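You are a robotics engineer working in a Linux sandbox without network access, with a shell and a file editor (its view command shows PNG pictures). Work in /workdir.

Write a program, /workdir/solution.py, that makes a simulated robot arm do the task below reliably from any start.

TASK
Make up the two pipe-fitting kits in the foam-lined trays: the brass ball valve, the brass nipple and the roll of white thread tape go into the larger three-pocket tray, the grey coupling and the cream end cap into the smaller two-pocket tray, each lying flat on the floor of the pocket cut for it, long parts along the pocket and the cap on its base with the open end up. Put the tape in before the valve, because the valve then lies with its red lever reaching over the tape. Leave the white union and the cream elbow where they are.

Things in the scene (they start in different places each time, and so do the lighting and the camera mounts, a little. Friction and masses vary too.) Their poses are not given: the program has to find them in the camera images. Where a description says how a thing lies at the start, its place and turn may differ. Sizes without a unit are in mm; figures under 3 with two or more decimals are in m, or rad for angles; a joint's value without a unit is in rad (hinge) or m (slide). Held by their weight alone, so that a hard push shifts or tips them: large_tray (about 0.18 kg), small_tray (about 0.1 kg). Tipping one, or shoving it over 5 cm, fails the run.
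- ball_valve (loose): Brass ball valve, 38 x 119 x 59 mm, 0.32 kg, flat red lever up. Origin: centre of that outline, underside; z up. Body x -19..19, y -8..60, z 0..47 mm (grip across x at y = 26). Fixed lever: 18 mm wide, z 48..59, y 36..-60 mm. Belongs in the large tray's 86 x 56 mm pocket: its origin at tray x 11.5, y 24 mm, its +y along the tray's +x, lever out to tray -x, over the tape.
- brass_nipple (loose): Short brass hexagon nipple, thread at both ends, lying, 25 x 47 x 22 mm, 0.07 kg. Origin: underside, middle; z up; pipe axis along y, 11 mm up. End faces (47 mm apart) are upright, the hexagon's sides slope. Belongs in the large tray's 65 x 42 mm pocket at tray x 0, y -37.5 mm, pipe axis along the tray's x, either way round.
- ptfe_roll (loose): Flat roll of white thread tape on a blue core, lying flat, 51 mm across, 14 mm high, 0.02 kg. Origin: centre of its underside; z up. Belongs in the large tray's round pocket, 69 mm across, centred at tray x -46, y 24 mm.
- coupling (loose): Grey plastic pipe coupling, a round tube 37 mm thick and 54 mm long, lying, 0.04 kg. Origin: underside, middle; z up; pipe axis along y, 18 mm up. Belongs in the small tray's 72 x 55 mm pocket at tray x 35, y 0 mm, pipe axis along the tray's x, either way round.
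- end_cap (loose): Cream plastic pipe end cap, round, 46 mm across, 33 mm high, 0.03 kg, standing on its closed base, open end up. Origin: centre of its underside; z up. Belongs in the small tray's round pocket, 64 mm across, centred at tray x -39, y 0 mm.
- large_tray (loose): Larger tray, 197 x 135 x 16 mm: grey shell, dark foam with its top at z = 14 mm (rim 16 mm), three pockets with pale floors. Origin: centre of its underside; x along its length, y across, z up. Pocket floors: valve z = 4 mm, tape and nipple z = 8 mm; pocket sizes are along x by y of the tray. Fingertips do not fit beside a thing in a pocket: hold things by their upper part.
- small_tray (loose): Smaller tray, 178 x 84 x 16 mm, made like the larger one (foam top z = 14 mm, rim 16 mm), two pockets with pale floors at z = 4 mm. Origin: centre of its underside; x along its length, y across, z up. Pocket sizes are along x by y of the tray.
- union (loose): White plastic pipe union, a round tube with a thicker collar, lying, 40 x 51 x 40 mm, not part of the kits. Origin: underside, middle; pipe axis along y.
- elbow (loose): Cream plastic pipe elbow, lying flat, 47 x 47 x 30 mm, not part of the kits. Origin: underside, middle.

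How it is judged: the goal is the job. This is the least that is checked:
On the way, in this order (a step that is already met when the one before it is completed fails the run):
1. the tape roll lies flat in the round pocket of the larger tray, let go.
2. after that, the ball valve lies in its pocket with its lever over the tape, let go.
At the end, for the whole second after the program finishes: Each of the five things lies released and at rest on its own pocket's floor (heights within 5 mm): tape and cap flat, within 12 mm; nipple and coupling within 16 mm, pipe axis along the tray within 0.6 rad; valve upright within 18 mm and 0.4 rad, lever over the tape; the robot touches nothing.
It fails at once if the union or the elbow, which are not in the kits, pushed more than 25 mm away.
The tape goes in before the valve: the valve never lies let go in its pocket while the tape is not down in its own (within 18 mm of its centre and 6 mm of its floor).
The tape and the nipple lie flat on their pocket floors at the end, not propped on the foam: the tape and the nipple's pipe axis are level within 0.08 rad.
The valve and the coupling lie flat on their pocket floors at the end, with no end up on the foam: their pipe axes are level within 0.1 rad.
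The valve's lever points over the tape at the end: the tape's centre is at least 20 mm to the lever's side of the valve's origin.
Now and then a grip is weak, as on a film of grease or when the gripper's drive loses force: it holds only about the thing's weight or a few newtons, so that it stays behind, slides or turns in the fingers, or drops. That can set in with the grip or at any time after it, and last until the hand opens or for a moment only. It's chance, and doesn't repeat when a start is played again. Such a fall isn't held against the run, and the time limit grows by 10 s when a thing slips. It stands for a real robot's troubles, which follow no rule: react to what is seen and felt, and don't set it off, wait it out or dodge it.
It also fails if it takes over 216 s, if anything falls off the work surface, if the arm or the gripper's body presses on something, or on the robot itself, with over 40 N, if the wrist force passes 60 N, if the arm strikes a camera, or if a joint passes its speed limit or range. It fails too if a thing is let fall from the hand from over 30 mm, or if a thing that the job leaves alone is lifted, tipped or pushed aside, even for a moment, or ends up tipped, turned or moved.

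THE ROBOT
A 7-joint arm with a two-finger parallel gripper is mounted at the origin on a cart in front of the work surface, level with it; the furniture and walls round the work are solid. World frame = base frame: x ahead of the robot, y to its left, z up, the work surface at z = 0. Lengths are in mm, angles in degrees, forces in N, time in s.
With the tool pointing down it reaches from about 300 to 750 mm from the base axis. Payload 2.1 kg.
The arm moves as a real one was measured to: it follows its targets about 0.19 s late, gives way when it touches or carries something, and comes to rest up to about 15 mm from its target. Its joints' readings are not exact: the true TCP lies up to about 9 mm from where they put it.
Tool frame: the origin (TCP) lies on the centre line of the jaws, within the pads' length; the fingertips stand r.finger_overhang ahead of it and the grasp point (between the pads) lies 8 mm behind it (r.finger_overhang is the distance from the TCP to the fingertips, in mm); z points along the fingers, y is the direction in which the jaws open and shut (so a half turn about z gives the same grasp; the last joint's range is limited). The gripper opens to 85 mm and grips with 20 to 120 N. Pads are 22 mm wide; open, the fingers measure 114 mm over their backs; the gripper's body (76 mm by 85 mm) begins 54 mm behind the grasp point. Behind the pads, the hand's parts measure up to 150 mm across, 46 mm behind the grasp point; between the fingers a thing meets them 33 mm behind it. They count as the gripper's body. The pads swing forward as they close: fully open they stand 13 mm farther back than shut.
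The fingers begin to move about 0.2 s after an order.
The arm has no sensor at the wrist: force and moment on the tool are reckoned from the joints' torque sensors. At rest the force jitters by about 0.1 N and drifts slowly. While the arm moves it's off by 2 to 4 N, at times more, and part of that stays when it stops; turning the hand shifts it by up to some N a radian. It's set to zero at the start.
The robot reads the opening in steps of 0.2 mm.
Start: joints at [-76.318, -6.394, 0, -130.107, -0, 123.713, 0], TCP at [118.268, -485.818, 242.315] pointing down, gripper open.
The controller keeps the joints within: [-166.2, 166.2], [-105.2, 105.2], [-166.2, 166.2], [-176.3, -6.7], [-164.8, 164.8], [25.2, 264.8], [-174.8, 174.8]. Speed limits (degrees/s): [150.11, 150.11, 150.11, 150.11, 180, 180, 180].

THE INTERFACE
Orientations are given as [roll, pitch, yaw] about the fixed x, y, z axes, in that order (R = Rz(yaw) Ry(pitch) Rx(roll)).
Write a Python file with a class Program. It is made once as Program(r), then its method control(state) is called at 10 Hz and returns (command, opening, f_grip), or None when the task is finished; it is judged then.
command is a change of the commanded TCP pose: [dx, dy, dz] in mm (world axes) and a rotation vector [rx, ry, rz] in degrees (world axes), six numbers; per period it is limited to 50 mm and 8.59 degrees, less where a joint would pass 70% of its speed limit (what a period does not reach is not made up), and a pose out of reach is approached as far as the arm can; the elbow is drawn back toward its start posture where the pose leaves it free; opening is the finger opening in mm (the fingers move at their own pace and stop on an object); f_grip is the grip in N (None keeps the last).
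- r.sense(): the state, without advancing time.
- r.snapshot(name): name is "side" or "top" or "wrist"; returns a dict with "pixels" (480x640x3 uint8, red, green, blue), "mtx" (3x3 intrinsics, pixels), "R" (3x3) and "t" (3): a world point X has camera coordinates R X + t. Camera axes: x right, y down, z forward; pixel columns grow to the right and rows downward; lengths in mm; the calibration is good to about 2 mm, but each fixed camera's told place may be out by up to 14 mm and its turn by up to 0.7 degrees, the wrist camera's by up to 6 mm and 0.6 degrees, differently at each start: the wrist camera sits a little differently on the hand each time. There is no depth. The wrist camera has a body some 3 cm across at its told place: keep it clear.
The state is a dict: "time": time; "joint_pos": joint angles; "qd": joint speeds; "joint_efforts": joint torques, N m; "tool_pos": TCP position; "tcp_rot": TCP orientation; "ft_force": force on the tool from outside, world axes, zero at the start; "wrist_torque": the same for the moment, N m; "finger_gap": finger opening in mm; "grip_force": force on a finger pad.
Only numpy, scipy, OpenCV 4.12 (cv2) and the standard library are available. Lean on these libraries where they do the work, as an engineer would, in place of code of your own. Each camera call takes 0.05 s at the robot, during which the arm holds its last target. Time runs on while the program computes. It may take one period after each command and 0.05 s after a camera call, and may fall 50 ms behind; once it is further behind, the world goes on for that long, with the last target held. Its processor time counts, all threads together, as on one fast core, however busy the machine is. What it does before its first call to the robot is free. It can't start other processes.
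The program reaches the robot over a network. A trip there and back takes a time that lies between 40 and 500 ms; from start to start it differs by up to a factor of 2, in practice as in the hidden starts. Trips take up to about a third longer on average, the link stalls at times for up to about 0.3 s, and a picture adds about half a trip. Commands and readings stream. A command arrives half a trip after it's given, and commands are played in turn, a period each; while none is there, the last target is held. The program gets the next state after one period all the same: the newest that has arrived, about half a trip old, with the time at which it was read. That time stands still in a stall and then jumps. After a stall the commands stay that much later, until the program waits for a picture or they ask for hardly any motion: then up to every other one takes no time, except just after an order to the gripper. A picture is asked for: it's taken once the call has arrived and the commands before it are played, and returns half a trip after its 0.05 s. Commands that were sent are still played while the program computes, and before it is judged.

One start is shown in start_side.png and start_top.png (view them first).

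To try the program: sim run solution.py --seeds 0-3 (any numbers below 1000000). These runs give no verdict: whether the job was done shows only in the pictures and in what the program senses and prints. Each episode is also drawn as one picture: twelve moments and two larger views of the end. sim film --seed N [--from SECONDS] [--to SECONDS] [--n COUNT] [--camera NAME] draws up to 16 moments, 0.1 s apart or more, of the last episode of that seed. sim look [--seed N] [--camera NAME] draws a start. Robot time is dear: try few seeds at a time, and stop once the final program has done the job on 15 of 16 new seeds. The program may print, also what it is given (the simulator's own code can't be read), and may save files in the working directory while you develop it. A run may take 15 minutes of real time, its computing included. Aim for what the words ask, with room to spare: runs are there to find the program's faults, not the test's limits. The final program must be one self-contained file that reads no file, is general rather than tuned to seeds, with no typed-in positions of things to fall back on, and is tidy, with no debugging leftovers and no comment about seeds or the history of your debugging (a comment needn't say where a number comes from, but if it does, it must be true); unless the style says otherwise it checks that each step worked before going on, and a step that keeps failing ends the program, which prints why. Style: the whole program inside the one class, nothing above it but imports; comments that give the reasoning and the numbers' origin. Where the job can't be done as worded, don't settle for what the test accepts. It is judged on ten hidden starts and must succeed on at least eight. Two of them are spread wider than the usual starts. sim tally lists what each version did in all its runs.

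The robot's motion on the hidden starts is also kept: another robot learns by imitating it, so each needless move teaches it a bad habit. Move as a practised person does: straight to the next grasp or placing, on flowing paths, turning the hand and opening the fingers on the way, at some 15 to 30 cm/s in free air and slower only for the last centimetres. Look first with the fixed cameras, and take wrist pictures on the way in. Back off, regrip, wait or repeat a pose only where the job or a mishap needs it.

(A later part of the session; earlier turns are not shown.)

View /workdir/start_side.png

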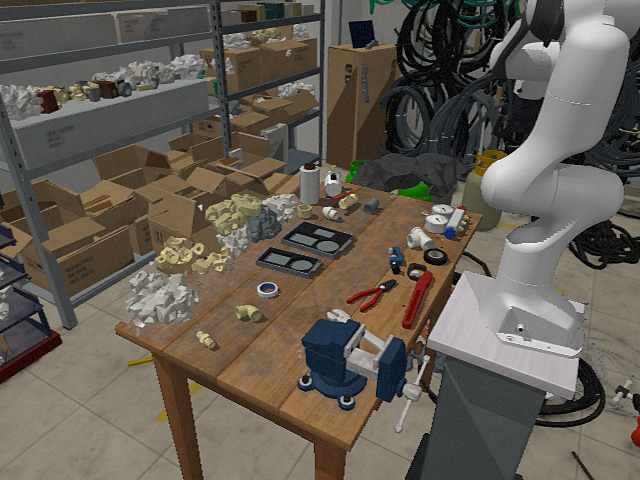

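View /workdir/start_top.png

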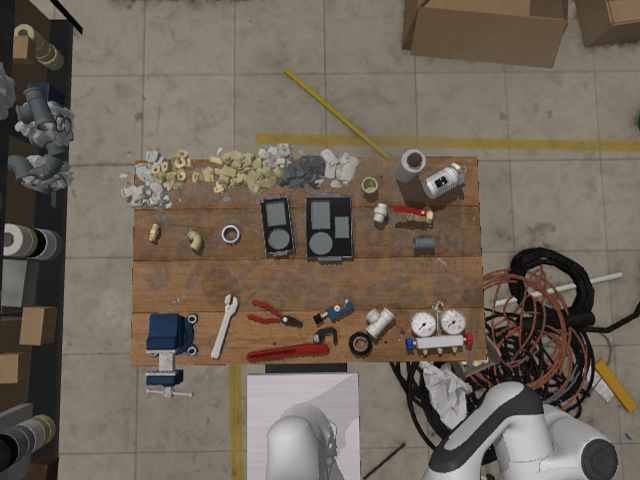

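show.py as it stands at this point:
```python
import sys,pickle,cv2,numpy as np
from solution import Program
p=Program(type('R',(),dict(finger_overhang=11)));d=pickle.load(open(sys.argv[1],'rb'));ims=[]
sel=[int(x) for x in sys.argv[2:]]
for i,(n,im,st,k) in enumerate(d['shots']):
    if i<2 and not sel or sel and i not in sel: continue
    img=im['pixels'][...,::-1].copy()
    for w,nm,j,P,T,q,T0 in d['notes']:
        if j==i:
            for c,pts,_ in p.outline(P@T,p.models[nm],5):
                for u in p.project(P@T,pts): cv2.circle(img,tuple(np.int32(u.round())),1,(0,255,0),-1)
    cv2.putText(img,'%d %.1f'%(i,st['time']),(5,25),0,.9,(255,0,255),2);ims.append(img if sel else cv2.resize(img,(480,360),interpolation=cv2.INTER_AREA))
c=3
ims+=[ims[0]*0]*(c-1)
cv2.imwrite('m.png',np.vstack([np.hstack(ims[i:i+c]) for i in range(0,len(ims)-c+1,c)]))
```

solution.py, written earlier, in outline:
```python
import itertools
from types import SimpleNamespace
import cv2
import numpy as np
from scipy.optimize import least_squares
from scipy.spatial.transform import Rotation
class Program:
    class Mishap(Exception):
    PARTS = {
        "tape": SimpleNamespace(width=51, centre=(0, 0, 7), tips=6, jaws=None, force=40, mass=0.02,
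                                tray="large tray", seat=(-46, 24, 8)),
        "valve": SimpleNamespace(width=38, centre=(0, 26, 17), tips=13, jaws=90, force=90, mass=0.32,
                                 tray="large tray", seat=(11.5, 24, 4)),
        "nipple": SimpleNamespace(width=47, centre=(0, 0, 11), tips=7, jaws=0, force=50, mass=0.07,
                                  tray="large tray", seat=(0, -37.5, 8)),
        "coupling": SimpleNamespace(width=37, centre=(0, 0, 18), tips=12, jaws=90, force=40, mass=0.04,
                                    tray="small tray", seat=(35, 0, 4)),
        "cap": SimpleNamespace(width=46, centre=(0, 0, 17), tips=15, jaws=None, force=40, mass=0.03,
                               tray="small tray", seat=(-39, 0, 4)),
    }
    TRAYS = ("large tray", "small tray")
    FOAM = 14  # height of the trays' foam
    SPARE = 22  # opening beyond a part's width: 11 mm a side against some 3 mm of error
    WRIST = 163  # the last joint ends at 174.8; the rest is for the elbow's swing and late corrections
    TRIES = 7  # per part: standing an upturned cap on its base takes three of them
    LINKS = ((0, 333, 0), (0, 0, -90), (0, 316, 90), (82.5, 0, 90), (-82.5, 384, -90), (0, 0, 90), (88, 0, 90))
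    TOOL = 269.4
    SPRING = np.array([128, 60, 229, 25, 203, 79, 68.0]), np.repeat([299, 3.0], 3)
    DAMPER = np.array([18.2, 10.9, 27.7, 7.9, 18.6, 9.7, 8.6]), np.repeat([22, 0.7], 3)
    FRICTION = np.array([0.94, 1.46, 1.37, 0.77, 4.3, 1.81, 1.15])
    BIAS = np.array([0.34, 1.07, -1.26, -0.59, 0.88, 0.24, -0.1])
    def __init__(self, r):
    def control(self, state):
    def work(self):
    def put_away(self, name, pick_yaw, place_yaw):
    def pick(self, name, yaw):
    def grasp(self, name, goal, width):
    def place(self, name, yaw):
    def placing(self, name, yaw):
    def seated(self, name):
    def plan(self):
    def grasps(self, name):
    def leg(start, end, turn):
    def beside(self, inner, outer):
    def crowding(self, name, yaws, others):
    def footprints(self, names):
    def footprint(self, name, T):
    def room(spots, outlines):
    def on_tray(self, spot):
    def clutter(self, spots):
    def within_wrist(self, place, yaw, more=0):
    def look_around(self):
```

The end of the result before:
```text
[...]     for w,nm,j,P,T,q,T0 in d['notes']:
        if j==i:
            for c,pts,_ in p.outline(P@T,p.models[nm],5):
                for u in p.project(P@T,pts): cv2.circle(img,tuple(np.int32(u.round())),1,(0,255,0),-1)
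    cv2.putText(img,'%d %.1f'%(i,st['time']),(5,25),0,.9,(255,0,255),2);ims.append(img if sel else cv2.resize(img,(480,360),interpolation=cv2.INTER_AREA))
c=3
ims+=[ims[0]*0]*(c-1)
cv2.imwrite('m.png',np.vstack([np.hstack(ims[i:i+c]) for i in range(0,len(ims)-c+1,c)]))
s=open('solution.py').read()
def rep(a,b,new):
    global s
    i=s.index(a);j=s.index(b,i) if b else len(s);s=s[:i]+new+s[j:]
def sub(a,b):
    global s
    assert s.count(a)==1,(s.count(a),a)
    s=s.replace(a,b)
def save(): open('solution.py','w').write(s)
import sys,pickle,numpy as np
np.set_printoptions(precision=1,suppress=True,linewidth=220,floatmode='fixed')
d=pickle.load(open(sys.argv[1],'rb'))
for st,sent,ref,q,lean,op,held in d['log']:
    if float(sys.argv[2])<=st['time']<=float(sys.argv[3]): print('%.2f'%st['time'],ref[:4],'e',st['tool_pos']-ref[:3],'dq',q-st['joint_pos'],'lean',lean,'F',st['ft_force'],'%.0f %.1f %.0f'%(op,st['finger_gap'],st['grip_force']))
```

```bash
cd /workdir && sed -n 236,290p solution.py; sed -n 748,838p solution.py; sed -n 1000,1100p solution.py
```

```bash
cd /workdir && python3 show.py d/run2213084.pkl; python3 - <<'E'
import pickle,numpy as np
np.set_printoptions(precision=1,suppress=True,linewidth=220,floatmode='fixed')
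d=pickle.load(open('d/run2213084.pkl','rb'))
for w,n,j,P,T,q,T0 in d['notes']: print(j,w,n,T[:3,3],(T[:3,2]*100),'%.2f'%q)
for st,sent,ref,q,lean,op,held in d['log'][::8]:
    print('%.1f'%st['time'],ref,'e',st['tool_pos']-ref[:3],'q',np.array(st['joint_pos']),'dq',q-st['joint_pos'],'F',st['ft_force'])
E
```

View /workdir/m.png

```text
                # has; its ball can be gripped askew.
                square = self.heading(T) + part.jaws + 180 * half
                yaw = self.within_wrist(start, square)
                if abs(yaw - square) <= (18 if name == "valve" else 0.01):
                    turn = self.wrap(along - 90 - self.heading(T), period) + period * turns
                    options.append((yaw, yaw + turn, 0.2 * abs(yaw - square)))
        # Where the fingers, the knuckles above them and the camera's line of sight pass over the bench.
        inner = (part.width + self.SPARE) / 2
        sight = self.box([-70, -50, -30], [-20, 0, 20], [0])
        zones = ((10, self.beside(inner, inner + 18)), (3, self.beside(inner, 80)), (5, sight))
        fixed = [other for other in self.told if other not in self.PARTS]
        rows = []
        for pick, place, cost in options:
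            if max(abs(self.within_wrist(start, pick) - pick), abs(self.within_wrist(end, place) - place)) < 0.01:
                cost += sum(weight * self.clutter(self.apply(self.pose(*start, pick), zone)) for weight, zone in zones)
                cost += 3 * self.clutter(self.apply(self.pose(*end, place), sight))
                rows.append((pick, place, cost + self.crowding(name, [pick], fixed)[0] + self.leg(start, end, place - pick)))
        return np.array(rows)

    @staticmethod
    def leg(start, end, turn):
        """Seconds for a move at the speeds of travel(), plus a charge for turning the hand at all."""
        return np.maximum(np.linalg.norm((end - start)[:2]) / 280, np.abs(turn) / 73) + np.abs(turn) / 150

    def beside(self, inner, outer):
        """Points under both fingers, seen from the hand."""
        spots = self.box(np.linspace(-12, 12, 3), np.linspace(inner, outer, 4), [0])
        return np.vstack([spots, -spots])

    def crowding(self, name, yaws, others):
        """For each yaw, 2 s for every mm that the open fingers (14 mm thick) come within 8 mm of another thing."""
        inner = (self.PARTS[name].width + self.SPARE) / 2
        spot, fingers = self.centre(name, self.where(name)), self.beside(inner, inner + 14)
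        outlines = self.footprints(other for other in others if other != name)
        return np.array([2 * max(0, 8 - self.room(self.apply(self.pose(*spot, yaw), fingers), outlines)) for yaw in yaws])

    def footprints(self, names):
        return [self.footprint(name, self.where(name)) for name in names]

    def footprint(self, name, T):
        return cv2.convexHull(np.float32(self.apply(T, self.corners(self.models[name]))[:, :2]))[:, 0]

    @staticmethod
    def room(spots, outlines):
        """Least distance from the points to the outlines, negative inside one."""
        return min((-cv2.pointPolygonTest(outline, (float(p[0]), float(p[1])), True)
                    for outline in outlines for p in spots), default=np.inf)

    def on_tray(self, spot):
        return self.room([spot], self.footprints(self.TRAYS)) < 0

    def clutter(self, spots):
        """The share of the points at which the first top picture shows tools or heaps."""
        seen = np.c_[spots[:, :2] - self.top_offset(spots[0]), np.full(len(spots), 15)]
        return self.sample(self.clutter_map, self.project(self.top.P, seen)[None]).mean()
            T = T @ self.frame([[1, 0, 0], [0, c, -s], [0, s, c]], [a, 0, 0]) @ self.pose(z=d, yaw=angle)
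            frames.append(T)
        T = T @ self.pose(z=self.TOOL)
        axes, origins = np.array(frames)[:, :3, 2], np.array(frames)[:, :3, 3]
        return T, np.vstack([np.radians(np.cross(axes, T[:3, 3] - origins)).T, axes.T])

    def tool(self):
        return self.frame(Rotation.from_euler("xyz", self.state["tcp_rot"], degrees=True).as_matrix(),
                          self.state["tool_pos"])

    def hand(self, target):
        return self.frame(Rotation.from_euler("xyz", [180, target[4], target[3]], degrees=True).as_matrix(), target[:3])

    def overhang(self, gap):
        """Fingertips ahead of the TCP. The pads swing on 57 mm links, which takes them 13 mm back when open."""
        return self.r.finger_overhang - 57.15 * (0.995 - np.sqrt(1 - ((gap / 2 - 5.8) / 57.15) ** 2))

    def tip_depth(self, gap, pitch):
        """How far the pads (22 mm wide, corners rounded by 6 mm) reach below the TCP."""
        return (self.overhang(gap) - 6) * np.cos(np.radians(pitch)) + 5 * abs(np.sin(np.radians(pitch))) + 6

    # ---------------------------------------------------------------- shapes

    def build_models(self):
        """Each thing as coloured layers of convex pieces, later layers hiding earlier ones.

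        Overall sizes are the task's; collars, handles, the lever's step and the valve's lean were
        measured in wrist pictures. `level` is the height at which a thing is mainly seen, `period`
        the turn after which it looks the same (0 if round).
        """
        box, drum, pipe = self.box, self.drum, self.pipe

        def model(level, period, *layers):
            return SimpleNamespace(level=level, period=period, layers=layers)

        def solid(colour, *pieces):
            return SimpleNamespace(colour=colour, pieces=pieces, hollow=False)

        def pocket(mouth, floor):
            """A pocket's floor shows only where it is seen through the mouth."""
            return SimpleNamespace(colour="pale", pieces=(mouth, mouth * [1, 1, 0] + [0, 0, floor]), hollow=True)

        def oblong(x, y, length, width):
            return box([x - length / 2, x + length / 2], [y - width / 2, y + width / 2], [self.FOAM])

        def shell(length, width):
            return solid("neutral", box([9 - length / 2, length / 2 - 9], [-width / 2, width / 2], [0, 16]),
                         box([-length / 2, length / 2], [-width / 4, width / 4], [11, 14]))

        def lever(*stations):
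            return np.vstack([box([-8.25, 8.25], [y], [z, z + 3.7]) for y, z in stations])

        def leaning(*pieces):
            return [self.apply(self.turned(np.eye(4), [0, 0, 17.2], [0, -6.2, 0]), piece) for piece in pieces]

        leg = pipe(15, (-6, 15), (-23.5, 15)) + [8.5, 0, 0]
        bend = self.apply(self.pose(4, 4, 0, -45), pipe(15, (0, 14)))
        mirror = [1, 0, 2]
        return {
            "large tray": model(12, 360, shell(197, 135), pocket(drum(34.5, [self.FOAM], -46, 24), 8),
                                pocket(oblong(37.5, 24, 86, 56), 4), pocket(oblong(0, -37.5, 65, 42), 8)),
            "small tray": model(12, 360, shell(178, 84), pocket(drum(32, [self.FOAM], -39, 0), 4),
                                pocket(oblong(35, 0, 72, 55), 4)),
            "valve": model(50, 360,
                           solid("yellow", *leaning(pipe(17.2, (-7.5, 18.9), (3.7, 18.9), sides=6),
                                                    pipe(17.2, (48.5, 18.9), (59.7, 18.9), sides=6),
                                                    pipe(17.2, (3, 14), (49, 14)),
                                                    pipe(17.2, (9, 14), (17, 17.3), (26, 18.5), (35, 17.3), (43, 14)))),
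                           solid("red", *leaning(lever((36, 48.3), (10.7, 48.3)), lever((10.7, 48.3), (-6, 54.7)),
                                                 lever((-6, 54.7), (-59.5, 54.7))))),
            "tape": model(12, 0, solid("white", drum(25.55, [0.5, 13.5])), solid("blue", drum(20.35, [13.5]))),
            "nipple": model(11, 180, solid("yellow", pipe(11, (-23.45, 9), (23.45, 9)),
                                           pipe(11, (-5.6, 12.5), (5.6, 12.5), sides=6))),
            "coupling": model(18, 180, solid("grey", pipe(18.4, (-26.9, 17), (26.9, 17)),
                                             pipe(18.4, (-26.9, 18.4), (-19.3, 18.4)),
                                             pipe(18.4, (19.3, 18.4), (26.9, 18.4)))),
            "cap": model(25, 0, solid("cream", drum(23.15, [29, 33]), drum(21.15, [0, 33])),
                         solid("shade", drum(18.7, [33]))),
            "union": model(20, 180, solid("white", pipe(20, (-25.5, 16), (25.5, 16)), pipe(20, (-8, 20), (8, 20)))),
            "elbow": model(15, 360, solid("cream", leg, leg[:, mirror],
                                          np.vstack([leg[:24], bend]), np.vstack([leg[:24, mirror], bend]))),
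        }

    def finger_model(self, gap):
        """The pads in the tool's frame, and colourless boxes that cover the links behind them."""
        tip = self.overhang(gap)
        pads, links = [], []
        for side in (-1, 1):
            faces = side * (gap / 2 + np.array([0, 6.7]))
            rounded = [self.pipe(tip - 6, *[(y, 6) for y in faces]) + [x, 0, 0] for x in (-5, 5)]
            pads.append(np.vstack(rounded + [self.box([-11, 11], faces, [tip - 37])]))
    def edges(self, view, model, T, reach, spacing, soft):
        """For each unhidden point of the outline, the best edge within `reach` pixels along its normal.

        Gives rows of (point in 3D, normal, edge in the picture, contrast) and the count of all points.
        With `soft`, a step in brightness counts too, for a part against a floor of its own colour.
        """
        P = view.P @ T
        steps = np.arange(-reach - 3, reach + 4)
        found = [np.zeros((0, 9))]
        for colour, points, normals in self.outline(P, model, spacing):
            uv = self.project(P, points)
            line = uv[:, None] + steps[:, None] * normals[:, None]
            seen = self.sample(view.clear, line)[:, reach:reach + 7].min(axis=1) > 0.99
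            value, pixels = self.sample(view.colour[colour], line), self.sample(view.image, line)
            inside = (value[:, 1:-5] + value[:, 2:-4]) / 2
            drop = np.clip(inside - (value[:, 4:-2] + value[:, 5:-1]) / 2, -1, 1)
            if soft and colour != "shade":
                light = np.log(pixels.sum(axis=2) + 30)
                drop = np.maximum(drop, 0.6 * inside * self.ramp(np.abs(light[:, 2:-4] - light[:, 4:-2]), 0.02, 0.15))
            best = np.argmax(drop - 0.01 * np.abs(steps[3:-3]), axis=1)
            # Colour picks the edge; the raw pixels, which blend linearly, place it within a pixel.
            rows, near = np.arange(len(uv)), best[:, None] + np.arange(1, 5)
            weight = np.sum(np.diff(pixels, axis=1) ** 2, axis=2)[rows[:, None], near] + 1e-6
            shift = np.average(steps[near] + 0.5, axis=1, weights=weight)
            found.append(np.c_[points, normals, uv + shift[:, None] * normals, drop[rows, best], seen])
        found = np.vstack(found)
        return found[found[:, 8] > 0, :8], len(found)

    def outline(self, P, model, spacing):
        """A model's visible outline: for each layer its colour, points in 3D and outward normals in the picture."""
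        def hull(corners):
            uv = self.project(P, corners)
            order = cv2.convexHull(np.float32(uv), returnPoints=False).ravel()
            sides = np.roll(uv[order], -1, 0) - uv[order]
            lengths = np.linalg.norm(sides, axis=1) + 1e-9
            normals = sides[:, ::-1] * [1, -1] / lengths[:, None]
            ends = np.cumsum(lengths)
            along = np.arange(spacing / 2, ends[-1], spacing)
            side = np.searchsorted(ends, along)
            share = ((ends[side] - along) / lengths[side])[:, None]
            points = share * corners[order][side] + (1 - share) * np.roll(corners[order], -1, 0)[side]
            return SimpleNamespace(points=points, outward=normals[side], normals=normals,
                                   offsets=np.sum(normals * uv[order], axis=1))

        # The cap's inside shows only from well above its mouth.
        layers = [layer for layer in model.layers if layer.colour != "shade" or self.eye(P)[2] > 70]
        hulls = [[hull(piece) for piece in layer.pieces] for layer in layers]
        result = []
        for i, layer in enumerate(layers):
            above = [h for later, hs in zip(layers[i + 1:], hulls[i + 1:]) if not later.hollow for h in hs]
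            points, normals = [], []
            for own in hulls[i]:
                uv = self.project(P, own.points)
                keep = np.ones(len(uv), bool)
                for other in hulls[i] + ([] if layer.hollow else above):
                    if other is not own:
                        outside = (uv @ other.normals.T - other.offsets).max(axis=1) > 0.05
                        keep &= outside != layer.hollow
                points.append(own.points[keep])
                normals.append(own.outward[keep])
            if layer.colour and sum(map(len, points)):
                result.append((layer.colour, np.vstack(points), np.vstack(normals)))
        return result

    def blank(self, mask, P, model, margin):
        """Set a mask to zero where a model appears, and for `margin` pixels around."""
        for layer in model.layers:
            for piece in layer.pieces:
                outline = cv2.convexHull(np.int32(self.project(P, piece).round()))
                cv2.fillConvexPoly(mask, outline, 0)
                cv2.polylines(mask, [outline], True, 0, 2 * margin)

    @staticmethod
    def project(P, points):
        h = points @ P[:, :3].T + P[:, 3]
        return h[:, :2] / h[:, 2:]

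    @staticmethod
    def eye(P):
        return -np.linalg.solve(P[:, :3], P[:, 3])

    @staticmethod
    def sample(image, uv):
        return cv2.remap(image, np.float32(uv), None, cv2.INTER_LINEAR)

    # ---------------------------------------------------------------- geometry

    @staticmethod
    def pose(x=0.0, y=0.0, z=0.0, yaw=0.0):
        c, s = np.cos(np.radians(yaw)), np.sin(np.radians(yaw))
        return np.array([[c, -s, 0, x], [s, c, 0, y], [0, 0, 1, z], [0, 0, 0, 1.0]])

    @staticmethod
    def frame(rotation, position):
        T = np.eye(4)
        T[:3, :3], T[:3, 3] = rotation, position
        return T

    @staticmethod
    def apply(T, points):
        return np.asarray(points, float) @ T[:3, :3].T + T[:3, 3]
```

```text
2 find cap [ 539.2 -385.2   -1.6] [  0.0   0.0 100.0] 0.74
3 hunt cap [ 507.9 -217.8   37.6] [  5.2 -71.6 -69.6] 0.64
4 find cap [ 505.8 -221.5   48.1] [  7.5 -33.3 -94.0] 0.82
5 hunt cap [421.6 361.8  36.4] [  3.0  -8.7 -99.6] 0.85
6 find cap [421.5 362.0  36.0] [  3.2  -9.6 -99.5] 0.94
7 hunt cap [416.6 338.4  31.8] [  0.3  99.5 -10.2] 0.63
8 find cap [416.2 335.6  27.5] [ 0.2 99.8  5.6] 0.58
9 hunt cap [422.1 362.2  37.0] [  0.4   7.2 -99.7] 0.84
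10 find cap [420.7 362.1  35.6] [  3.2   8.1 -99.6] 0.93
11 hunt cap [408.9 327.2  -0.6] [-12.1   0.9  99.3] 0.44
13 hunt cap [404.2 328.7  -2.4] [ -1.1  -1.4 100.0] 1.02
14 find cap [403.6 328.1  -1.7] [ -1.2   0.6 100.0] 0.87
15 hunt cap [396.0 337.3  23.5] [ 56.4 -80.4  18.8] 0.46
16 find cap [392.4 340.7  25.3] [ 58.1 -80.7  11.0] 0.70
0.0 [ 119.5 -485.2  240.9  -76.4    0.0] e [-1.3 -0.4  0.3] q [ -76.3   -6.3    0.0 -130.1    0.0  123.7   -0.0] dq [ 0.1 -0.1  0.1 -0.2  0.0  0.2  0.2] F [0.0 0.0 0.0]
2.1 [ 299.0 -437.4  185.3  -82.2    0.0] e [-153.0  -40.3   50.6] q [ -75.0   -6.1    2.0 -130.8    0.2  124.7    4.9] dq [ 9.2  8.9  8.2  2.6 -0.9  6.3 22.2] F [-1.4 -0.2  0.8]
2.9 [ 515.3 -379.9  109.5  -89.3    0.0] e [-155.1  -44.8   52.9] q [ -60.9    9.1   11.5 -123.9   -2.7  132.9   36.3] dq [13.7 17.8  0.3 17.6 -4.5 -0.4 21.2] F [ 0.9 -0.6  0.3]
4.3 [ 539.2 -385.2   76.2  -90.0    0.0] e [-4.7  8.7 28.3] q [ -44.5   29.3   10.3 -103.1   -6.7  131.9   58.8] dq [ 1.6  4.0 -2.1  2.1  0.5  1.9 -0.6] F [ 0.6 -0.9  0.5]
5.1 [ 539.2 -385.2   22.0  -90.0    0.0] e [ 0.1  0.6 27.0] q [ -42.4   35.9    7.6 -101.1   -6.3  136.6   58.6] dq [ 1.9  2.8 -2.1  0.5  1.1  2.5 -0.9] F [ 1.4 -0.0  0.3]
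5.9 [ 539.2 -385.2   24.2  -90.0    0.0] e [-0.3  1.2 -2.5] q [ -40.4   38.7    5.4 -100.8   -5.0  139.2   57.8] dq [ 1.3 -0.2 -1.4  0.1  1.3 -0.1 -1.0] F [ 1.9 -1.9  0.0]
6.7 [ 540.1 -319.8  102.0  -83.4    0.0] e [ -0.3 -65.1 -48.7] q [ -39.4   35.5    4.3 -100.7   -3.7  135.9   56.9] dq [  3.6 -10.2   1.2  -8.9   0.3  -1.1  -2.0] F [ 1.5 -0.6 -0.6]
7.5 [543.4 -98.0 102.0 -60.8   0.0] e [   0.4 -158.6    2.1] q [ -31.4   21.2    6.5 -116.0   -4.1  137.2   54.0] dq [  8.5  -6.4   6.2 -10.6  -1.0   3.8   0.3] F [ 1.7 -0.7 -0.5]
8.3 [545.3  27.1 102.0 -48.2   0.0] e [  1.0 -64.5   2.1] q [ -17.1   13.9   13.3 -127.6   -5.6  141.1   54.5] dq [ 5.1  0.1  1.5 -0.3 -0.1  0.3  0.4] F [ 0.5 -0.6  0.2]
9.1 [ 545.4 -123.8  155.0  -48.2    0.0] e [  2.2 134.9 -39.1] q [ -11.4   12.7   12.7 -127.1   -4.6  139.2   52.5] dq [ -7.5  -2.6  -6.5   3.5   3.1  -5.6 -16.1] F [-0.6  0.8 -0.9]
10.6 [ 527.1 -189.0  137.5  -67.0    0.0] e [19.9 43.0 16.3] q [ -18.5   11.2    3.7 -122.3   -1.3  133.6   34.6] dq [-1.9  0.7 -3.0 -1.8  1.1  2.3 12.8] F [ 0.9 -0.4 -0.7]
11.9 [ 507.2 -227.4  102.0  -85.9    0.0] e [ 1.1 -1.5 17.4] q [ -20.7   13.6   -3.5 -124.7    1.0  137.8   60.3] dq [-1.1  1.4  1.2 -1.1 -0.1  3.0  0.7] F [ 0.2 -0.1  0.3]
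12.7 [ 507.0 -227.1   31.7  -85.9    0.0] e [-0.4 -1.4 43.4] q [ -20.8   18.1   -3.4 -126.1    1.3  144.1   61.4] dq [-1.8  5.3  1.9  0.1 -0.1  5.4 -0.4] F [ 0.5 -0.6  0.1]
13.5 [ 507.0 -227.1   31.7  -85.9    0.0] e [-1.0 -0.3 -0.5] q [ -21.1   23.5   -2.9 -126.0    1.2  149.3   61.4] dq [-1.8 -0.1  1.7 -0.1 -0.3  0.2 -0.2] F [ 1.3 -1.3 -0.2]
14.3 [ 500.9 -185.5  115.0  -85.9    0.0] e [  6.8 -41.6 -70.5] q [ -21.1   22.0   -2.8 -125.9    1.1  147.7   61.4] dq [  0.5 -11.5   3.0  -4.2  -1.2  -7.1   4.2] F [ 1.3 -0.1 -3.0]
15.1 [467.7  38.1 115.0 -85.9   0.0] e [  25.9 -164.5    2.2] q [ -16.3    6.7    2.0 -135.1   -0.8  141.9   71.8] dq [10.6 -5.4  8.3 -7.7  0.4  2.2 19.0] F [ 0.2 -1.5 -0.5]
15.9 [434.1 265.2 115.0 -85.9   0.0] e [  26.4 -170.4    1.6] q [  -1.2    1.2   12.9 -142.6   -0.9  143.7   98.5] dq [13.6  6.0  6.0  7.4 -2.9 -1.6 21.5] F [ 0.1 -1.8 -0.2]
16.7 [420.0 360.0 106.6 -85.9   0.0] e [  9.1 -42.3   9.0] q [  18.1   11.1   18.4 -129.8   -5.2  139.9  125.7] dq [ 5.9  3.6 -1.7  3.5 -1.3  0.3  5.3] F [ 1.2 -0.8 -0.4]
17.5 [420.0 360.0  22.6 -85.9   0.0] e [-1.6 -0.2 60.3] q [  26.2   17.3   14.4 -126.5   -7.0  142.8  131.1] dq [ 3.3  7.5 -3.9  0.3 -1.9  7.6  1.6] F [ 1.2 -0.3 -0.5]
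18.3 [420.0 360.0  22.0 -85.9   0.0] e [-0.8 -0.9  1.2] q [  30.0   24.7   10.0 -126.1   -8.0  149.9  131.6] dq [ 2.2  0.0 -2.1 -0.1  1.2  0.8 -0.4] F [ 0.2 -0.6  1.1]
19.1 [420.0 360.0  88.2 -85.9   0.0] e [ -0.4  -0.6 -65.5] q [  32.4   24.6    7.8 -126.1   -6.6  150.1  131.2] dq [ 1.0 -8.3 -0.6 -0.5  3.2 -7.4 -2.4] F [ 0.5 -0.8  0.4]
19.9 [420.1 360.0 153.6 -86.0   0.0] e [  1.6   0.0 -58.3] q [  33.6   15.7    6.9 -126.1   -3.3  141.5  128.9] dq [ 1.1 -6.4 -1.0  1.2  2.0 -7.3 -1.4] F [ 0.8 -0.7 -1.3]
22.1 [422.1 360.4 120.0 -90.0   6.0] e [-1.8 -2.3 -0.2] q [  36.2   13.0    4.4 -125.4   -1.7  137.5  131.0] dq [-2.5 -1.8  1.3 -4.0  7.8  6.7 -6.8] F [ 1.5 -0.3  0.3]
22.9 [422.0 360.5 120.0 -90.0  34.8] e [-3.0 -2.6 -1.4] q [  32.8    9.6    5.3 -133.3   18.5  149.1  111.2] dq [-13.9  -0.3  10.7  -3.7  46.4   2.4 -43.9] F [ 1.2 -1.2 -0.6]
23.7 [422.0 360.6  48.1 -90.0  48.0] e [-3.7 -5.5 62.3] q [  21.2   10.7   10.2 -137.2   75.8  145.3   54.1] dq [ -7.0  11.5   5.2   3.3  16.0  -0.9 -20.3] F [ 0.4 -4.4  1.8]
24.5 [422.0 360.6  18.9 -90.0  48.0] e [ 0.1 -0.2  9.4] q [  19.2   24.9   10.3 -132.4   93.5  143.2   32.0] dq [-5.9  2.2  6.0  0.6  0.6  2.2 -2.8] F [ 0.6 -3.7  0.4]
25.3 [422.0 360.6  46.0 -90.0  48.0] e [  0.4   0.6 -26.3] q [  19.2   26.4   10.3 -131.7   94.5  143.2   29.5] dq [-7.1 -3.6  7.3 -2.0 -3.0  2.0  3.8] F [ 0.9 -4.4  0.4]
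26.1 [421.3 360.4 115.0 -90.0  15.1] e [  3.1  -3.6 -31.7] q [  19.4   16.0   10.4 -135.7   86.8  143.2   41.6] dq [  8.9  -5.9  -0.6   1.6 -64.8   8.4  67.5] F [ 1.1 -3.2 -0.9]
26.9 [420.1 360.0 115.0 -90.0 -42.3] e [-13.1  19.7   3.6] q [  37.7   13.7    3.4 -124.8    7.9  137.6  124.7] dq [ 15.2  24.0  -4.5  35.1 -31.8 -45.9  25.7] F [ 1.7 -0.4  1.4]
27.7 [420.0 360.0  69.0 -90.0 -48.0] e [-1.6  4.9 36.2] q [ 56.7  39.0  -5.5 -89.1 -21.0  92.9 147.8] dq [-0.2  7.7  1.2  5.7 -2.8 -3.7  3.3] F [ 1.1  1.7 -2.6]
28.5 [420.0 360.0  23.3 -90.0 -48.0] e [-0.8 -0.9 18.3] q [ 57.4  46.1  -6.7 -87.7 -20.7  96.7 150.6] dq [ 0.5  5.5  0.3  5.5 -1.6 -3.8  0.9] F [ 1.2  1.8 -1.9]
29.3 [420.0 360.0  33.5 -90.0 -48.0] e [ -2.7  -1.8 -12.1] q [ 58.0  48.3  -7.5 -87.2 -19.9  98.0 150.4] dq [ 1.3  2.3 -0.7  4.5 -1.2 -5.4  0.3] F [ 1.2  1.4 -1.8]
30.1 [420.0 360.0 122.5 -90.0 -42.5] e [ -0.3  -0.2 -58.1] q [ 59.7  44.6  -9.3 -87.3 -19.5  94.5 148.4] dq [-0.2 -7.1  0.2 -2.3 -0.4 -2.5 -0.8] F [ 1.0  1.7 -2.2]
30.9 [420.0 360.0 155.0 -90.0  -0.3] e [ 0.7 -3.6 -6.6] q [  56.5   22.7  -10.2 -105.5  -13.4  108.5  141.9] dq [ -9.9 -13.4   4.2 -19.1  14.4  25.2 -11.9] F [ 2.0  1.3 -0.5]
32.5 [419.4 359.2 151.1 -58.4   0.0] e [-0.7 -3.7  3.4] q [  47.7    7.9   -8.0 -127.1    4.1  136.2  124.0] dq [ -4.9   1.4   5.7   1.9  -3.6  -1.6 -25.4] F [ 0.4 -1.0  0.5]
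33.3 [418.3 357.7 137.5  -0.1   0.0] e [-2.3 -3.2  5.4] q [  42.8    9.2   -3.1 -126.9    4.1  136.3   77.1] dq [ -4.8   1.2   5.7   0.8  -4.7   0.2 -36.0] F [ 0.6 -0.9  1.4]
34.0 [417.3 356.2 123.9  58.2   0.0] e [-1.9 -0.3  5.2] q [  38.6   11.7    1.8 -125.3    0.4  135.3   22.9] dq [ -4.9  -0.0   5.0  -1.6  -2.5   3.1 -39.2] F [-0.9 -2.5  1.3]
34.9 [416.7 355.3 120.0  89.8   0.5] e [-3.2 -1.4 -0.3] q [  35.9   12.8    5.5 -125.2   -5.1  135.3  -29.5] dq [ -3.2  -0.7   2.4  -1.6   2.0   3.2 -17.6] F [ 1.3 -3.4  1.0]
36.1 [416.4 353.5 120.0  89.8  29.8] e [-1.6  3.7  1.1] q [  38.0   16.5    5.7 -118.6  -11.2  126.4  -39.4] dq [  8.2  10.4  -2.9  15.0  -9.8 -20.5   8.8] F [ 1.9 -2.6  0.5]
36.9 [416.3 352.3  60.1  89.8  47.9] e [ 2.2  4.9 55.5] q [ 52.3  36.4  -0.7 -91.3 -23.5  92.8 -29.9] dq [ 2.3  9.6 -1.5  5.5 -1.7 -2.2  2.5] F [ 0.6 -1.7  1.1]
37.7 [416.3 352.3  28.2  89.8  47.9] e [ 0.2 -0.3  9.1] q [ 56.9  50.8  -4.8 -82.1 -23.9  89.5 -27.8] dq [-0.2 -1.3 -0.1 -2.9  0.5  3.9  0.3] F [ 1.7 -0.4 -0.4]
38.5 [416.3 352.3  60.5  89.8  47.9] e [ -1.9  -0.2 -33.8] q [ 58.7  52.0  -6.9 -81.9 -22.4  90.5 -28.7] dq [-0.2 -5.9 -0.2 -4.2  0.2  1.1 -0.6] F [1.6 0.3 1.7]
39.3 [417.6 354.9 115.0  89.8  15.1] e [ -1.0   0.8 -18.7] q [ 60.8  44.6  -9.4 -84.1 -21.5  87.1 -31.7] dq [-11.3 -25.7   4.1 -32.0  10.6  36.6  -6.9] F [-0.5  0.2 -0.2]
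40.1 [419.8 359.5 115.0  89.8 -42.2] e [-7.7 -7.6 -2.8] q [  48.5   12.7   -7.8 -127.1    1.7  138.3  -52.9] dq [-27.0  -2.6  18.6 -10.4  77.3   8.1 -74.4] F [ 2.4 -4.4  0.1]
40.9 [420.0 360.0  67.9  89.8 -47.9] e [ -3.4 -11.1  38.1] q [  29.8   10.2    2.1 -137.9   75.9  146.1 -124.7] dq [-10.6   8.2   8.5   2.5  15.2  -3.4 -18.6] F [-0.0 -7.2 -1.9]
41.7 [420.0 360.0  21.0  89.8 -47.9] e [-2.4 -1.4 19.8] q [  28.3   21.1    4.0 -133.8   89.5  146.4 -140.7] dq [-10.7   5.0   8.1   1.4   5.9  -2.5  -9.9] F [ 1.2 -5.9 -1.3]
42.5 [420.0 360.0  21.0  89.8 -47.9] e [-3.5 -1.9 -1.1] q [  27.5   24.2    4.8 -132.5   91.8  147.0 -144.7] dq [-11.5   2.0   8.9   0.2   3.3  -2.5  -5.9] F [ 0.3 -6.9 -2.4]
43.3 [420.0 360.0  79.4  89.8 -47.9] e [ -3.1  -1.6 -59.1] q [  26.8   24.2    5.6 -132.5   91.8  147.2 -144.9] dq [-12.0  -7.3   9.5  -3.6  -2.6  -3.6   3.5] F [ 0.2 -6.6 -2.7]
44.1 [420.0 360.0 155.0  89.8 -24.0] e [ -1.1  -3.2 -65.6] q [  26.3   13.4    6.1 -136.8   83.1  146.9 -133.1] dq [ -2.8  -9.3   7.0   0.2 -45.0   2.8  47.9] F [ 1.9 -6.5 -3.7]
45.7 [420.2 360.3 152.0  87.3   0.0] e [-2.5  1.0 -0.1] q [  39.0   11.1    2.9 -122.0   -4.3  130.0  -46.0] dq [-6.3 -1.5  5.1 -2.9  2.5  4.4  0.6] F [ 0.7 -3.6 -0.2]
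46.5 [422.2 363.5 120.0  60.0   0.5] e [-6.8 -7.5 17.1] q [  40.1   12.6    1.4 -122.0   -3.7  130.0  -31.0] dq [-3.1  0.9  2.4 -2.7  2.2  7.7 12.9] F [ 0.5 -3.6  0.2]
47.8 [421.6 363.4 120.0  60.0  27.6] e [-1.5  2.8  2.6] q [  42.7   20.6   -0.4 -111.4   -3.4  119.6  -16.3] dq [  0.3  11.5   1.8  17.6  -4.6 -20.5   3.8] F [ 1.4 -2.5  1.1]
48.6 [421.1 363.3  75.7  60.0  48.0] e [ 5.1  5.5 45.1] q [ 47.0  45.5  -2.3 -73.4  -7.8  80.3 -13.9] dq [ 0.0 12.3  1.0 12.4 -2.0 -8.4  0.7] F [ 0.2 -1.6  1.0]
49.4 [421.1 363.3  18.4  60.0  48.0] e [-0.1  1.6 32.0] q [ 48.4  68.2  -3.7 -47.3  -8.5  64.7 -14.5] dq [ -0.8  -4.6   1.3 -11.7  -0.2  11.2   1.6] F [ 1.3 -1.0  1.5]
50.2 [421.1 363.3  20.3  60.0  48.0] e [-2.6  0.4 -2.3] q [ 48.4  72.4  -3.9 -44.7  -8.0  65.6 -14.5] dq [ -0.3  -9.0   0.6 -14.4  -0.2  10.1   1.3] F [ 1.5 -2.1  1.7]
51.0 [420.9 362.7 115.0  60.0  30.2] e [ -2.6  -0.1 -74.9] q [ 48.8  69.3  -4.6 -47.2  -7.8  64.9 -15.2] dq [ -2.0 -34.7   1.6 -43.7   1.5  31.3   1.4] F [ 2.2 -1.5 -1.7]
51.8 [420.2 360.6 115.0  60.0 -30.2] e [ 90.8  86.9 144.7] q [ 47.5  23.8  -5.3 -87.4  -3.8 111.2 -16.4] dq [-26.5 -14.6  30.9 -53.5  77.4  65.1 -71.0] F [ 0.1 -2.7  2.6]
52.6 [420.0 360.0  96.4  60.0 -48.0] e [-13.1   2.6   3.8] q [  34.5    9.2    9.3 -141.5   57.5  168.0  -77.2] dq [-13.8   2.2   8.7   2.4  80.1  -8.2 -79.7] F [ 0.1 -5.8 -2.7]
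53.4 [420.0 360.0  23.9  60.0 -48.0] e [-15.0   9.6  52.8] q [  34.4   14.3   11.7 -136.1  105.9  171.4 -120.3] dq [ -4.8   7.9  -4.6  -0.3  39.2 -19.2 -46.4] F [-0.1 -5.2 -0.8]
54.2 [420.0 360.0  23.9  60.0 -48.0] e [-0.6  7.3 13.3] q [  44.6   21.3   -0.4 -131.4  117.9  168.5 -132.1] dq [ -9.6   0.7   2.5  -5.4  26.5 -17.4 -32.3] F [ 3.7 -5.1  3.8]
54.8 [420.0 360.0  34.0  60.0 -48.0] e [-0.1  7.3  3.5] q [  49.3   21.3   -5.1 -131.7  117.9  167.1 -131.2] dq [-10.5  -1.0   3.9  -5.7  25.2 -15.9 -30.5] F [ 3.2 -4.4  4.1]
55.8 [420.0 360.0 122.5  60.0 -42.5] e [ -6.7   3.5 -62.2] q [  53.0   16.9   -7.9 -135.2  105.0  167.9 -117.3] dq [-11.9  -9.7   9.3  -3.6  16.5  -1.5 -18.1] F [ 0.2 -5.8 -2.7]
56.6 [420.0 360.0 155.0  60.0  -0.3] e [-12.9   4.6 -30.9] q [  54.3    5.8  -11.6 -141.6   47.2  163.1  -59.2] dq [-12.0   3.1   9.8  16.4 -46.6 -28.7  39.3] F [-1.4 -7.8 -2.4]
58.2 [389.2 236.8 220.0  60.0   0.0] e [ 26.1 140.5 -72.4] q [  56.0   16.5  -14.1 -114.6    3.4  122.5  -25.8] dq [-18.8 -28.8   8.3 -25.4  -4.9   5.2  -1.7] F [ 1.2 -1.8 -1.0]
59.0 [335.4  21.5 220.0  60.0   0.0] e [ 36.5 169.7  -2.1] q [  45.8  -13.7  -16.4 -139.7   -7.9  118.8  -30.4] dq [-25.7 -23.0  -0.2 -19.8  -4.0   4.6 -16.4] F [ 1.1 -4.1  0.4]
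60.3 [344.0  64.3 209.2  55.7   0.0] e [-18.1 -40.5   2.9] q [  26.7  -33.0  -19.2 -156.7  -16.9  117.9  -44.9] dq [-8.0  1.5 10.8 -1.8 11.4  9.2  4.1] F [ 0.9 -2.2  0.8]
61.1 [391.0 278.9 161.4  41.3   0.0] e [ -33.0 -142.0   29.2] q [  28.6  -16.9   -6.4 -147.8   -5.0  123.4  -30.1] dq [-1.1 14.2 14.3  8.7  5.5 13.1 23.9] F [ 1.4 -4.1  1.2]
62.6 [403.1 326.4 115.1  31.9   0.0] e [-4.3  6.4 28.7] q [  37.0   10.0    2.6 -124.0    0.4  126.0   -5.2] dq [-5.2 -1.6  4.6 -9.2 -2.1 15.5 13.5] F [-0.4 -3.1  0.2]
63.9 [403.4 328.2  50.5  30.0   0.0] e [-0.0 16.7 46.5] q [  37.2   16.0    2.6 -123.5    1.9  132.0    2.1] dq [ -3.2   0.7   2.3 -10.0  -4.7  18.2   9.0] F [-0.7 -3.5  1.0]
64.7 [403.4 328.2  22.0  30.0   0.0] e [-0.8 17.2  3.8] q [  37.4   24.3    2.5 -124.0    2.1  141.0    2.6] dq [-1.9 -3.6  0.9 -9.2 -4.8 12.8  8.5] F [ 0.3 -3.2  1.4]
65.5 [403.4 328.2  22.0  30.0   0.0] e [-3.6 17.4 -9.8] q [  37.4   25.9    2.5 -124.0    3.0  142.3    2.6] dq [-1.1 -5.3  0.1 -9.2 -5.1 11.5  8.0] F [ 1.2 -2.9  1.6]
66.3 [403.8 328.4 109.1  30.0   0.0] e [ -3.9  17.3 -96.8] q [  37.4   25.9    2.5 -124.0    3.1  142.3    2.6] dq [ -0.8 -16.7   0.0  -9.1  -3.7  -0.1   7.0] F [ 1.0 -2.9  1.5]
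67.8 [404.2 327.8 151.5  19.3   0.0] e [-2.3 20.6 -6.8] q [  37.4   11.0    2.4 -122.5    3.1  126.7    2.6] dq [ 0.1 -6.5 -0.9 -9.2 -3.3  9.6 17.3] F [ 0.2 -3.0  0.0]
68.6 [405.2 324.6 125.8 -37.9   0.0] e [-2.6 20.0  7.8] q [  37.4   11.0    0.8 -124.8    8.1  130.0   24.5] dq [ 2.9 -3.9 -2.4 -8.1 -7.8 10.0 51.8] F [-0.3 -3.8  1.8]
69.9 [405.0 324.2 120.0 -55.0   6.4] e [ -1.2  18.6 -17.9] q [  39.8   10.9   -1.7 -132.5   14.1  144.0   76.3] dq [-1.7 -3.1  0.3 -0.7 -3.7 -3.3  7.3] F [ 0.0 -1.5  0.5]
70.7 [402.4 327.0 111.6 -55.0  36.8] e [-1.8  9.2 -4.2] q [  33.7   11.1   -0.7 -131.5   33.0  137.4   57.4] dq [ -9.8   3.6   2.3   3.6  12.8 -12.1 -10.0] F [ 0.8 -1.6  0.6]
71.5 [402.2 327.2  27.5 -55.0  39.6] e [-1.9 14.2 45.4] q [  20.2   23.0    3.7 -124.9   54.9  123.0   33.1] dq [-0.8  3.8  2.2 -0.2 -3.8  7.6  5.4] F [ 2.3 -4.4  0.4]
72.3 [402.2 327.2  26.9 -55.0  39.6] e [ -3.5  17.4 -10.4] q [  17.0   31.3    7.4 -122.5   57.3  126.9   27.8] dq [-0.9 -4.3  1.9 -2.8 -7.8  4.8 11.4] F [ 1.8 -4.6  1.1]
```

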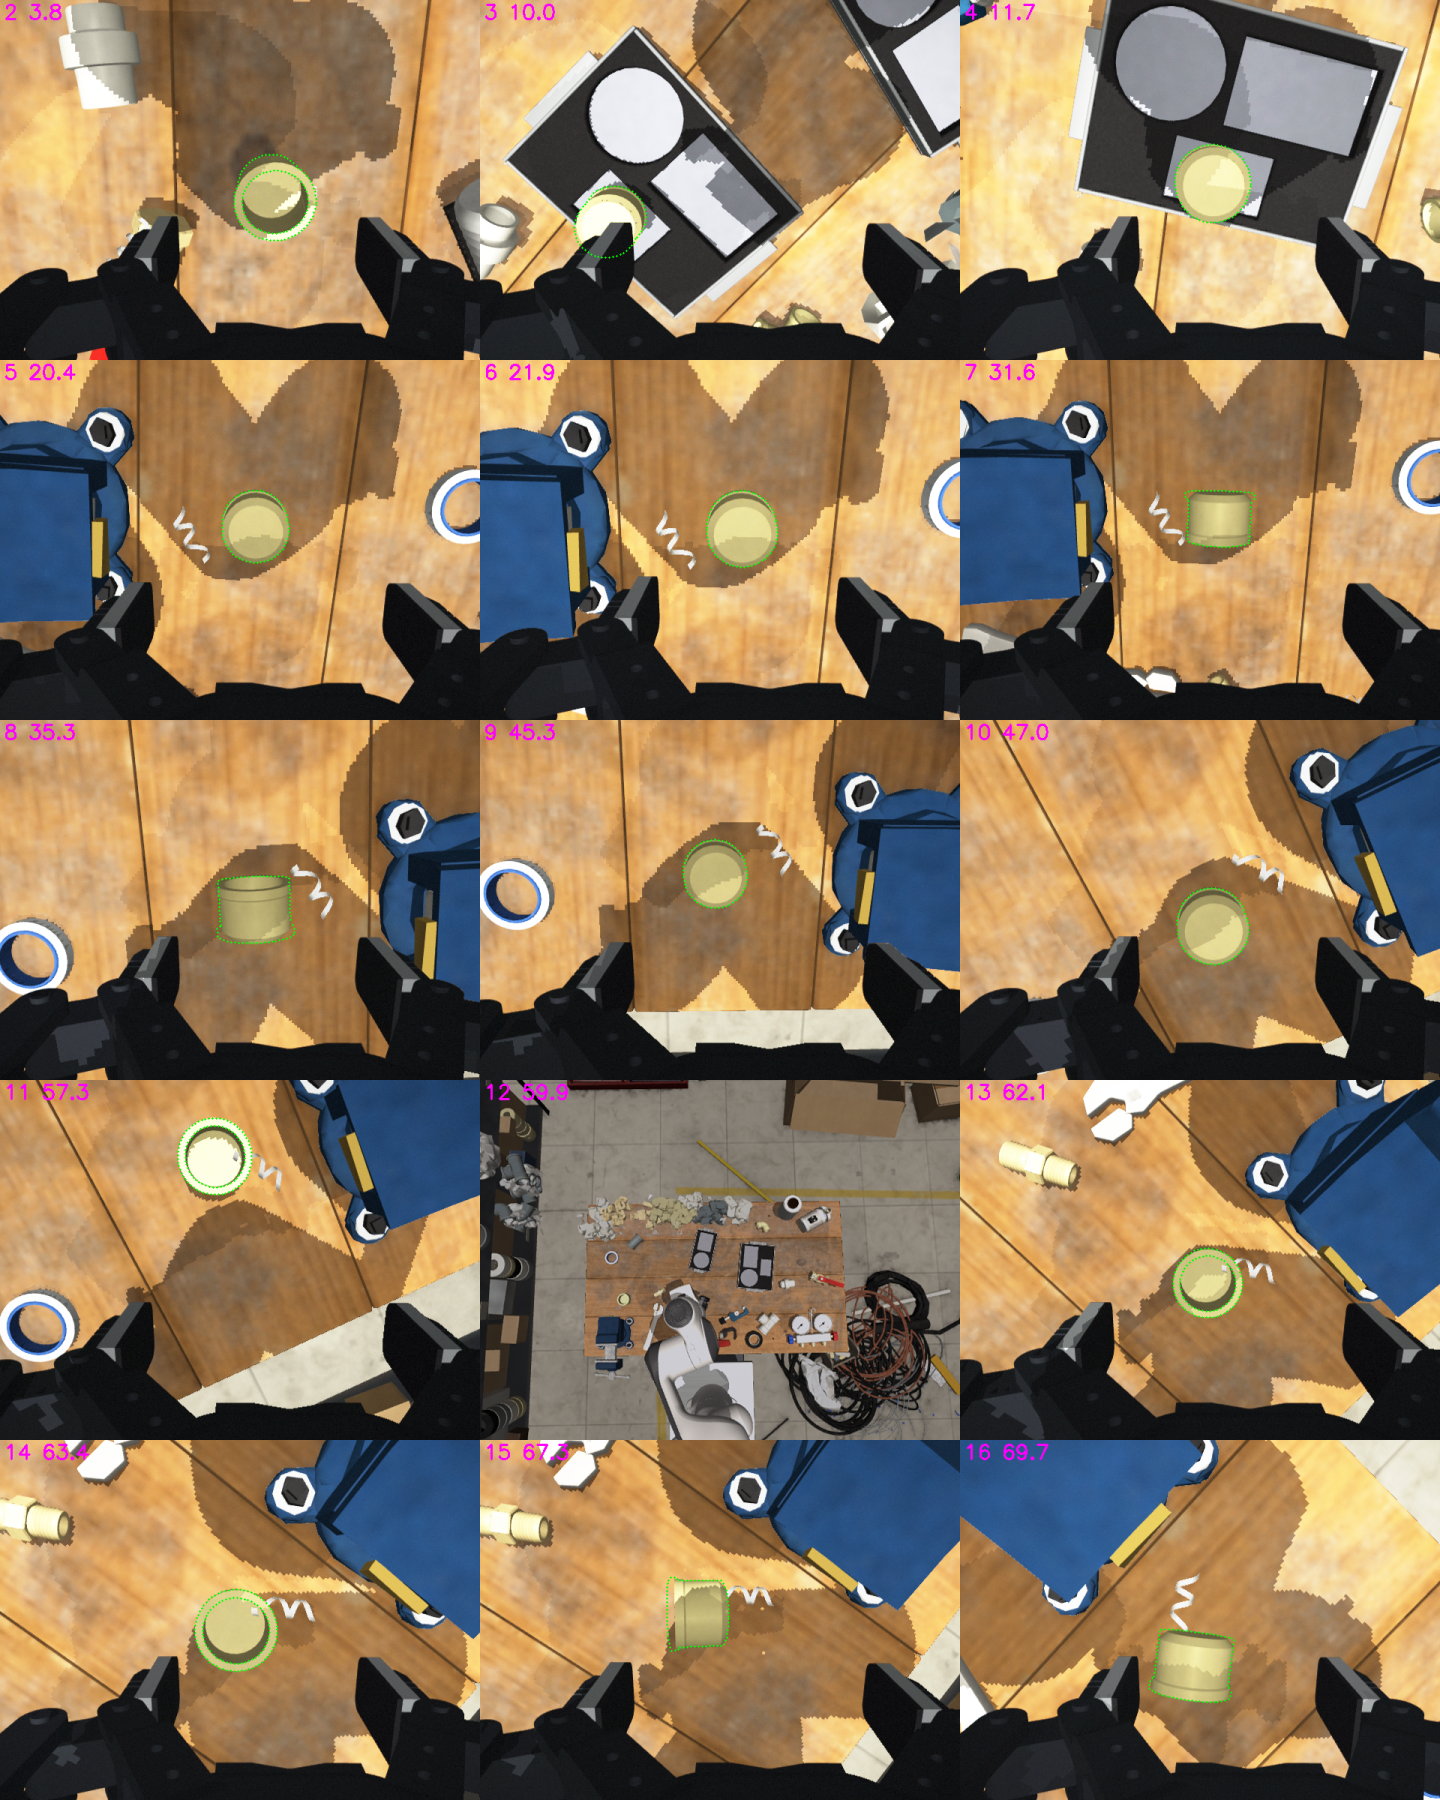

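```bash
cd /workdir && cat > t_cap.py <<'E'
import pickle,cv2,numpy as np
from types import SimpleNamespace as N
from solution import Program
np.set_printoptions(precision=1,suppress=True,linewidth=220)
p=Program(type('R',(),dict(finger_overhang=11)));d=pickle.load(open('d/run2213084.pkl','rb'))
from scipy.optimize import minimize
def mk(r1,z1,r2,rb,zb):
    return N(layers=[N(colour='cream',hollow=False,pieces=(p.drum(r1,[z1,33]),np.vstack([p.drum(rb,[0]),p.drum(r2,[zb,33])]))),p.models['cap'].layers[1]],level=25,period=0)
ims=[]
for w,n,j,P,T,q,T0 in d['notes']:
    if j in (7,8,15,16):
        v=p.make_view(d['shots'][j][1]);v.P=P
        F=p.turned(T,(0,0,16.5),[0,0,0]);F=T@p.frame(np.diag([1,-1,-1]),[0,0,33])
        out=[]
        for m in (p.models['cap'],mk(23.15,26,22,19.5,3),mk(23.15,26,21.5,19,3),mk(23.15,27,21.8,20,2),mk(23.15,26,22,18,4)):
            r=[p.fit(v,m,S,[5,5,6,5,5,6]) for S in (T,F)];out.append([round(x[1],2) for x in r])
        print(j,out)
        c=np.int32(p.project(P,p.apply(T,[[0,0,16]]))[0]);im=d['shots'][j][1]['pixels'][c[1]-70:c[1]+70,c[0]-70:c[0]+70,::-1]
        ims.append(cv2.resize(im,None,fx=3,fy=3,interpolation=cv2.INTER_CUBIC))
cv2.imwrite('m.png',np.hstack(ims))
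E
python3 t_cap.py
```

View /workdir/m.png

```text
7 [[np.float64(0.7), np.float64(0.69)], [np.float64(0.56), np.float64(0.84)], [np.float64(0.52), np.float64(0.76)], [np.float64(0.6), np.float64(0.82)], [np.float64(0.58), np.float64(0.86)]]
8 [[np.float64(0.58), np.float64(0.66)], [np.float64(0.48), np.float64(0.4)], [np.float64(0.54), np.float64(0.75)], [np.float64(0.53), np.float64(0.38)], [np.float64(0.54), np.float64(0.54)]]
15 [[np.float64(0.52), np.float64(0.62)], [np.float64(0.84), np.float64(0.68)], [np.float64(0.71), np.float64(0.52)], [np.float64(0.82), np.float64(0.47)], [np.float64(0.84), np.float64(0.69)]]
16 [[np.float64(0.71), np.float64(0.7)], [np.float64(0.86), np.float64(0.5)], [np.float64(0.81), np.float64(0.52)], [np.float64(0.85), np.float64(0.54)], [np.float64(0.91), np.float64(0.45)]]
```

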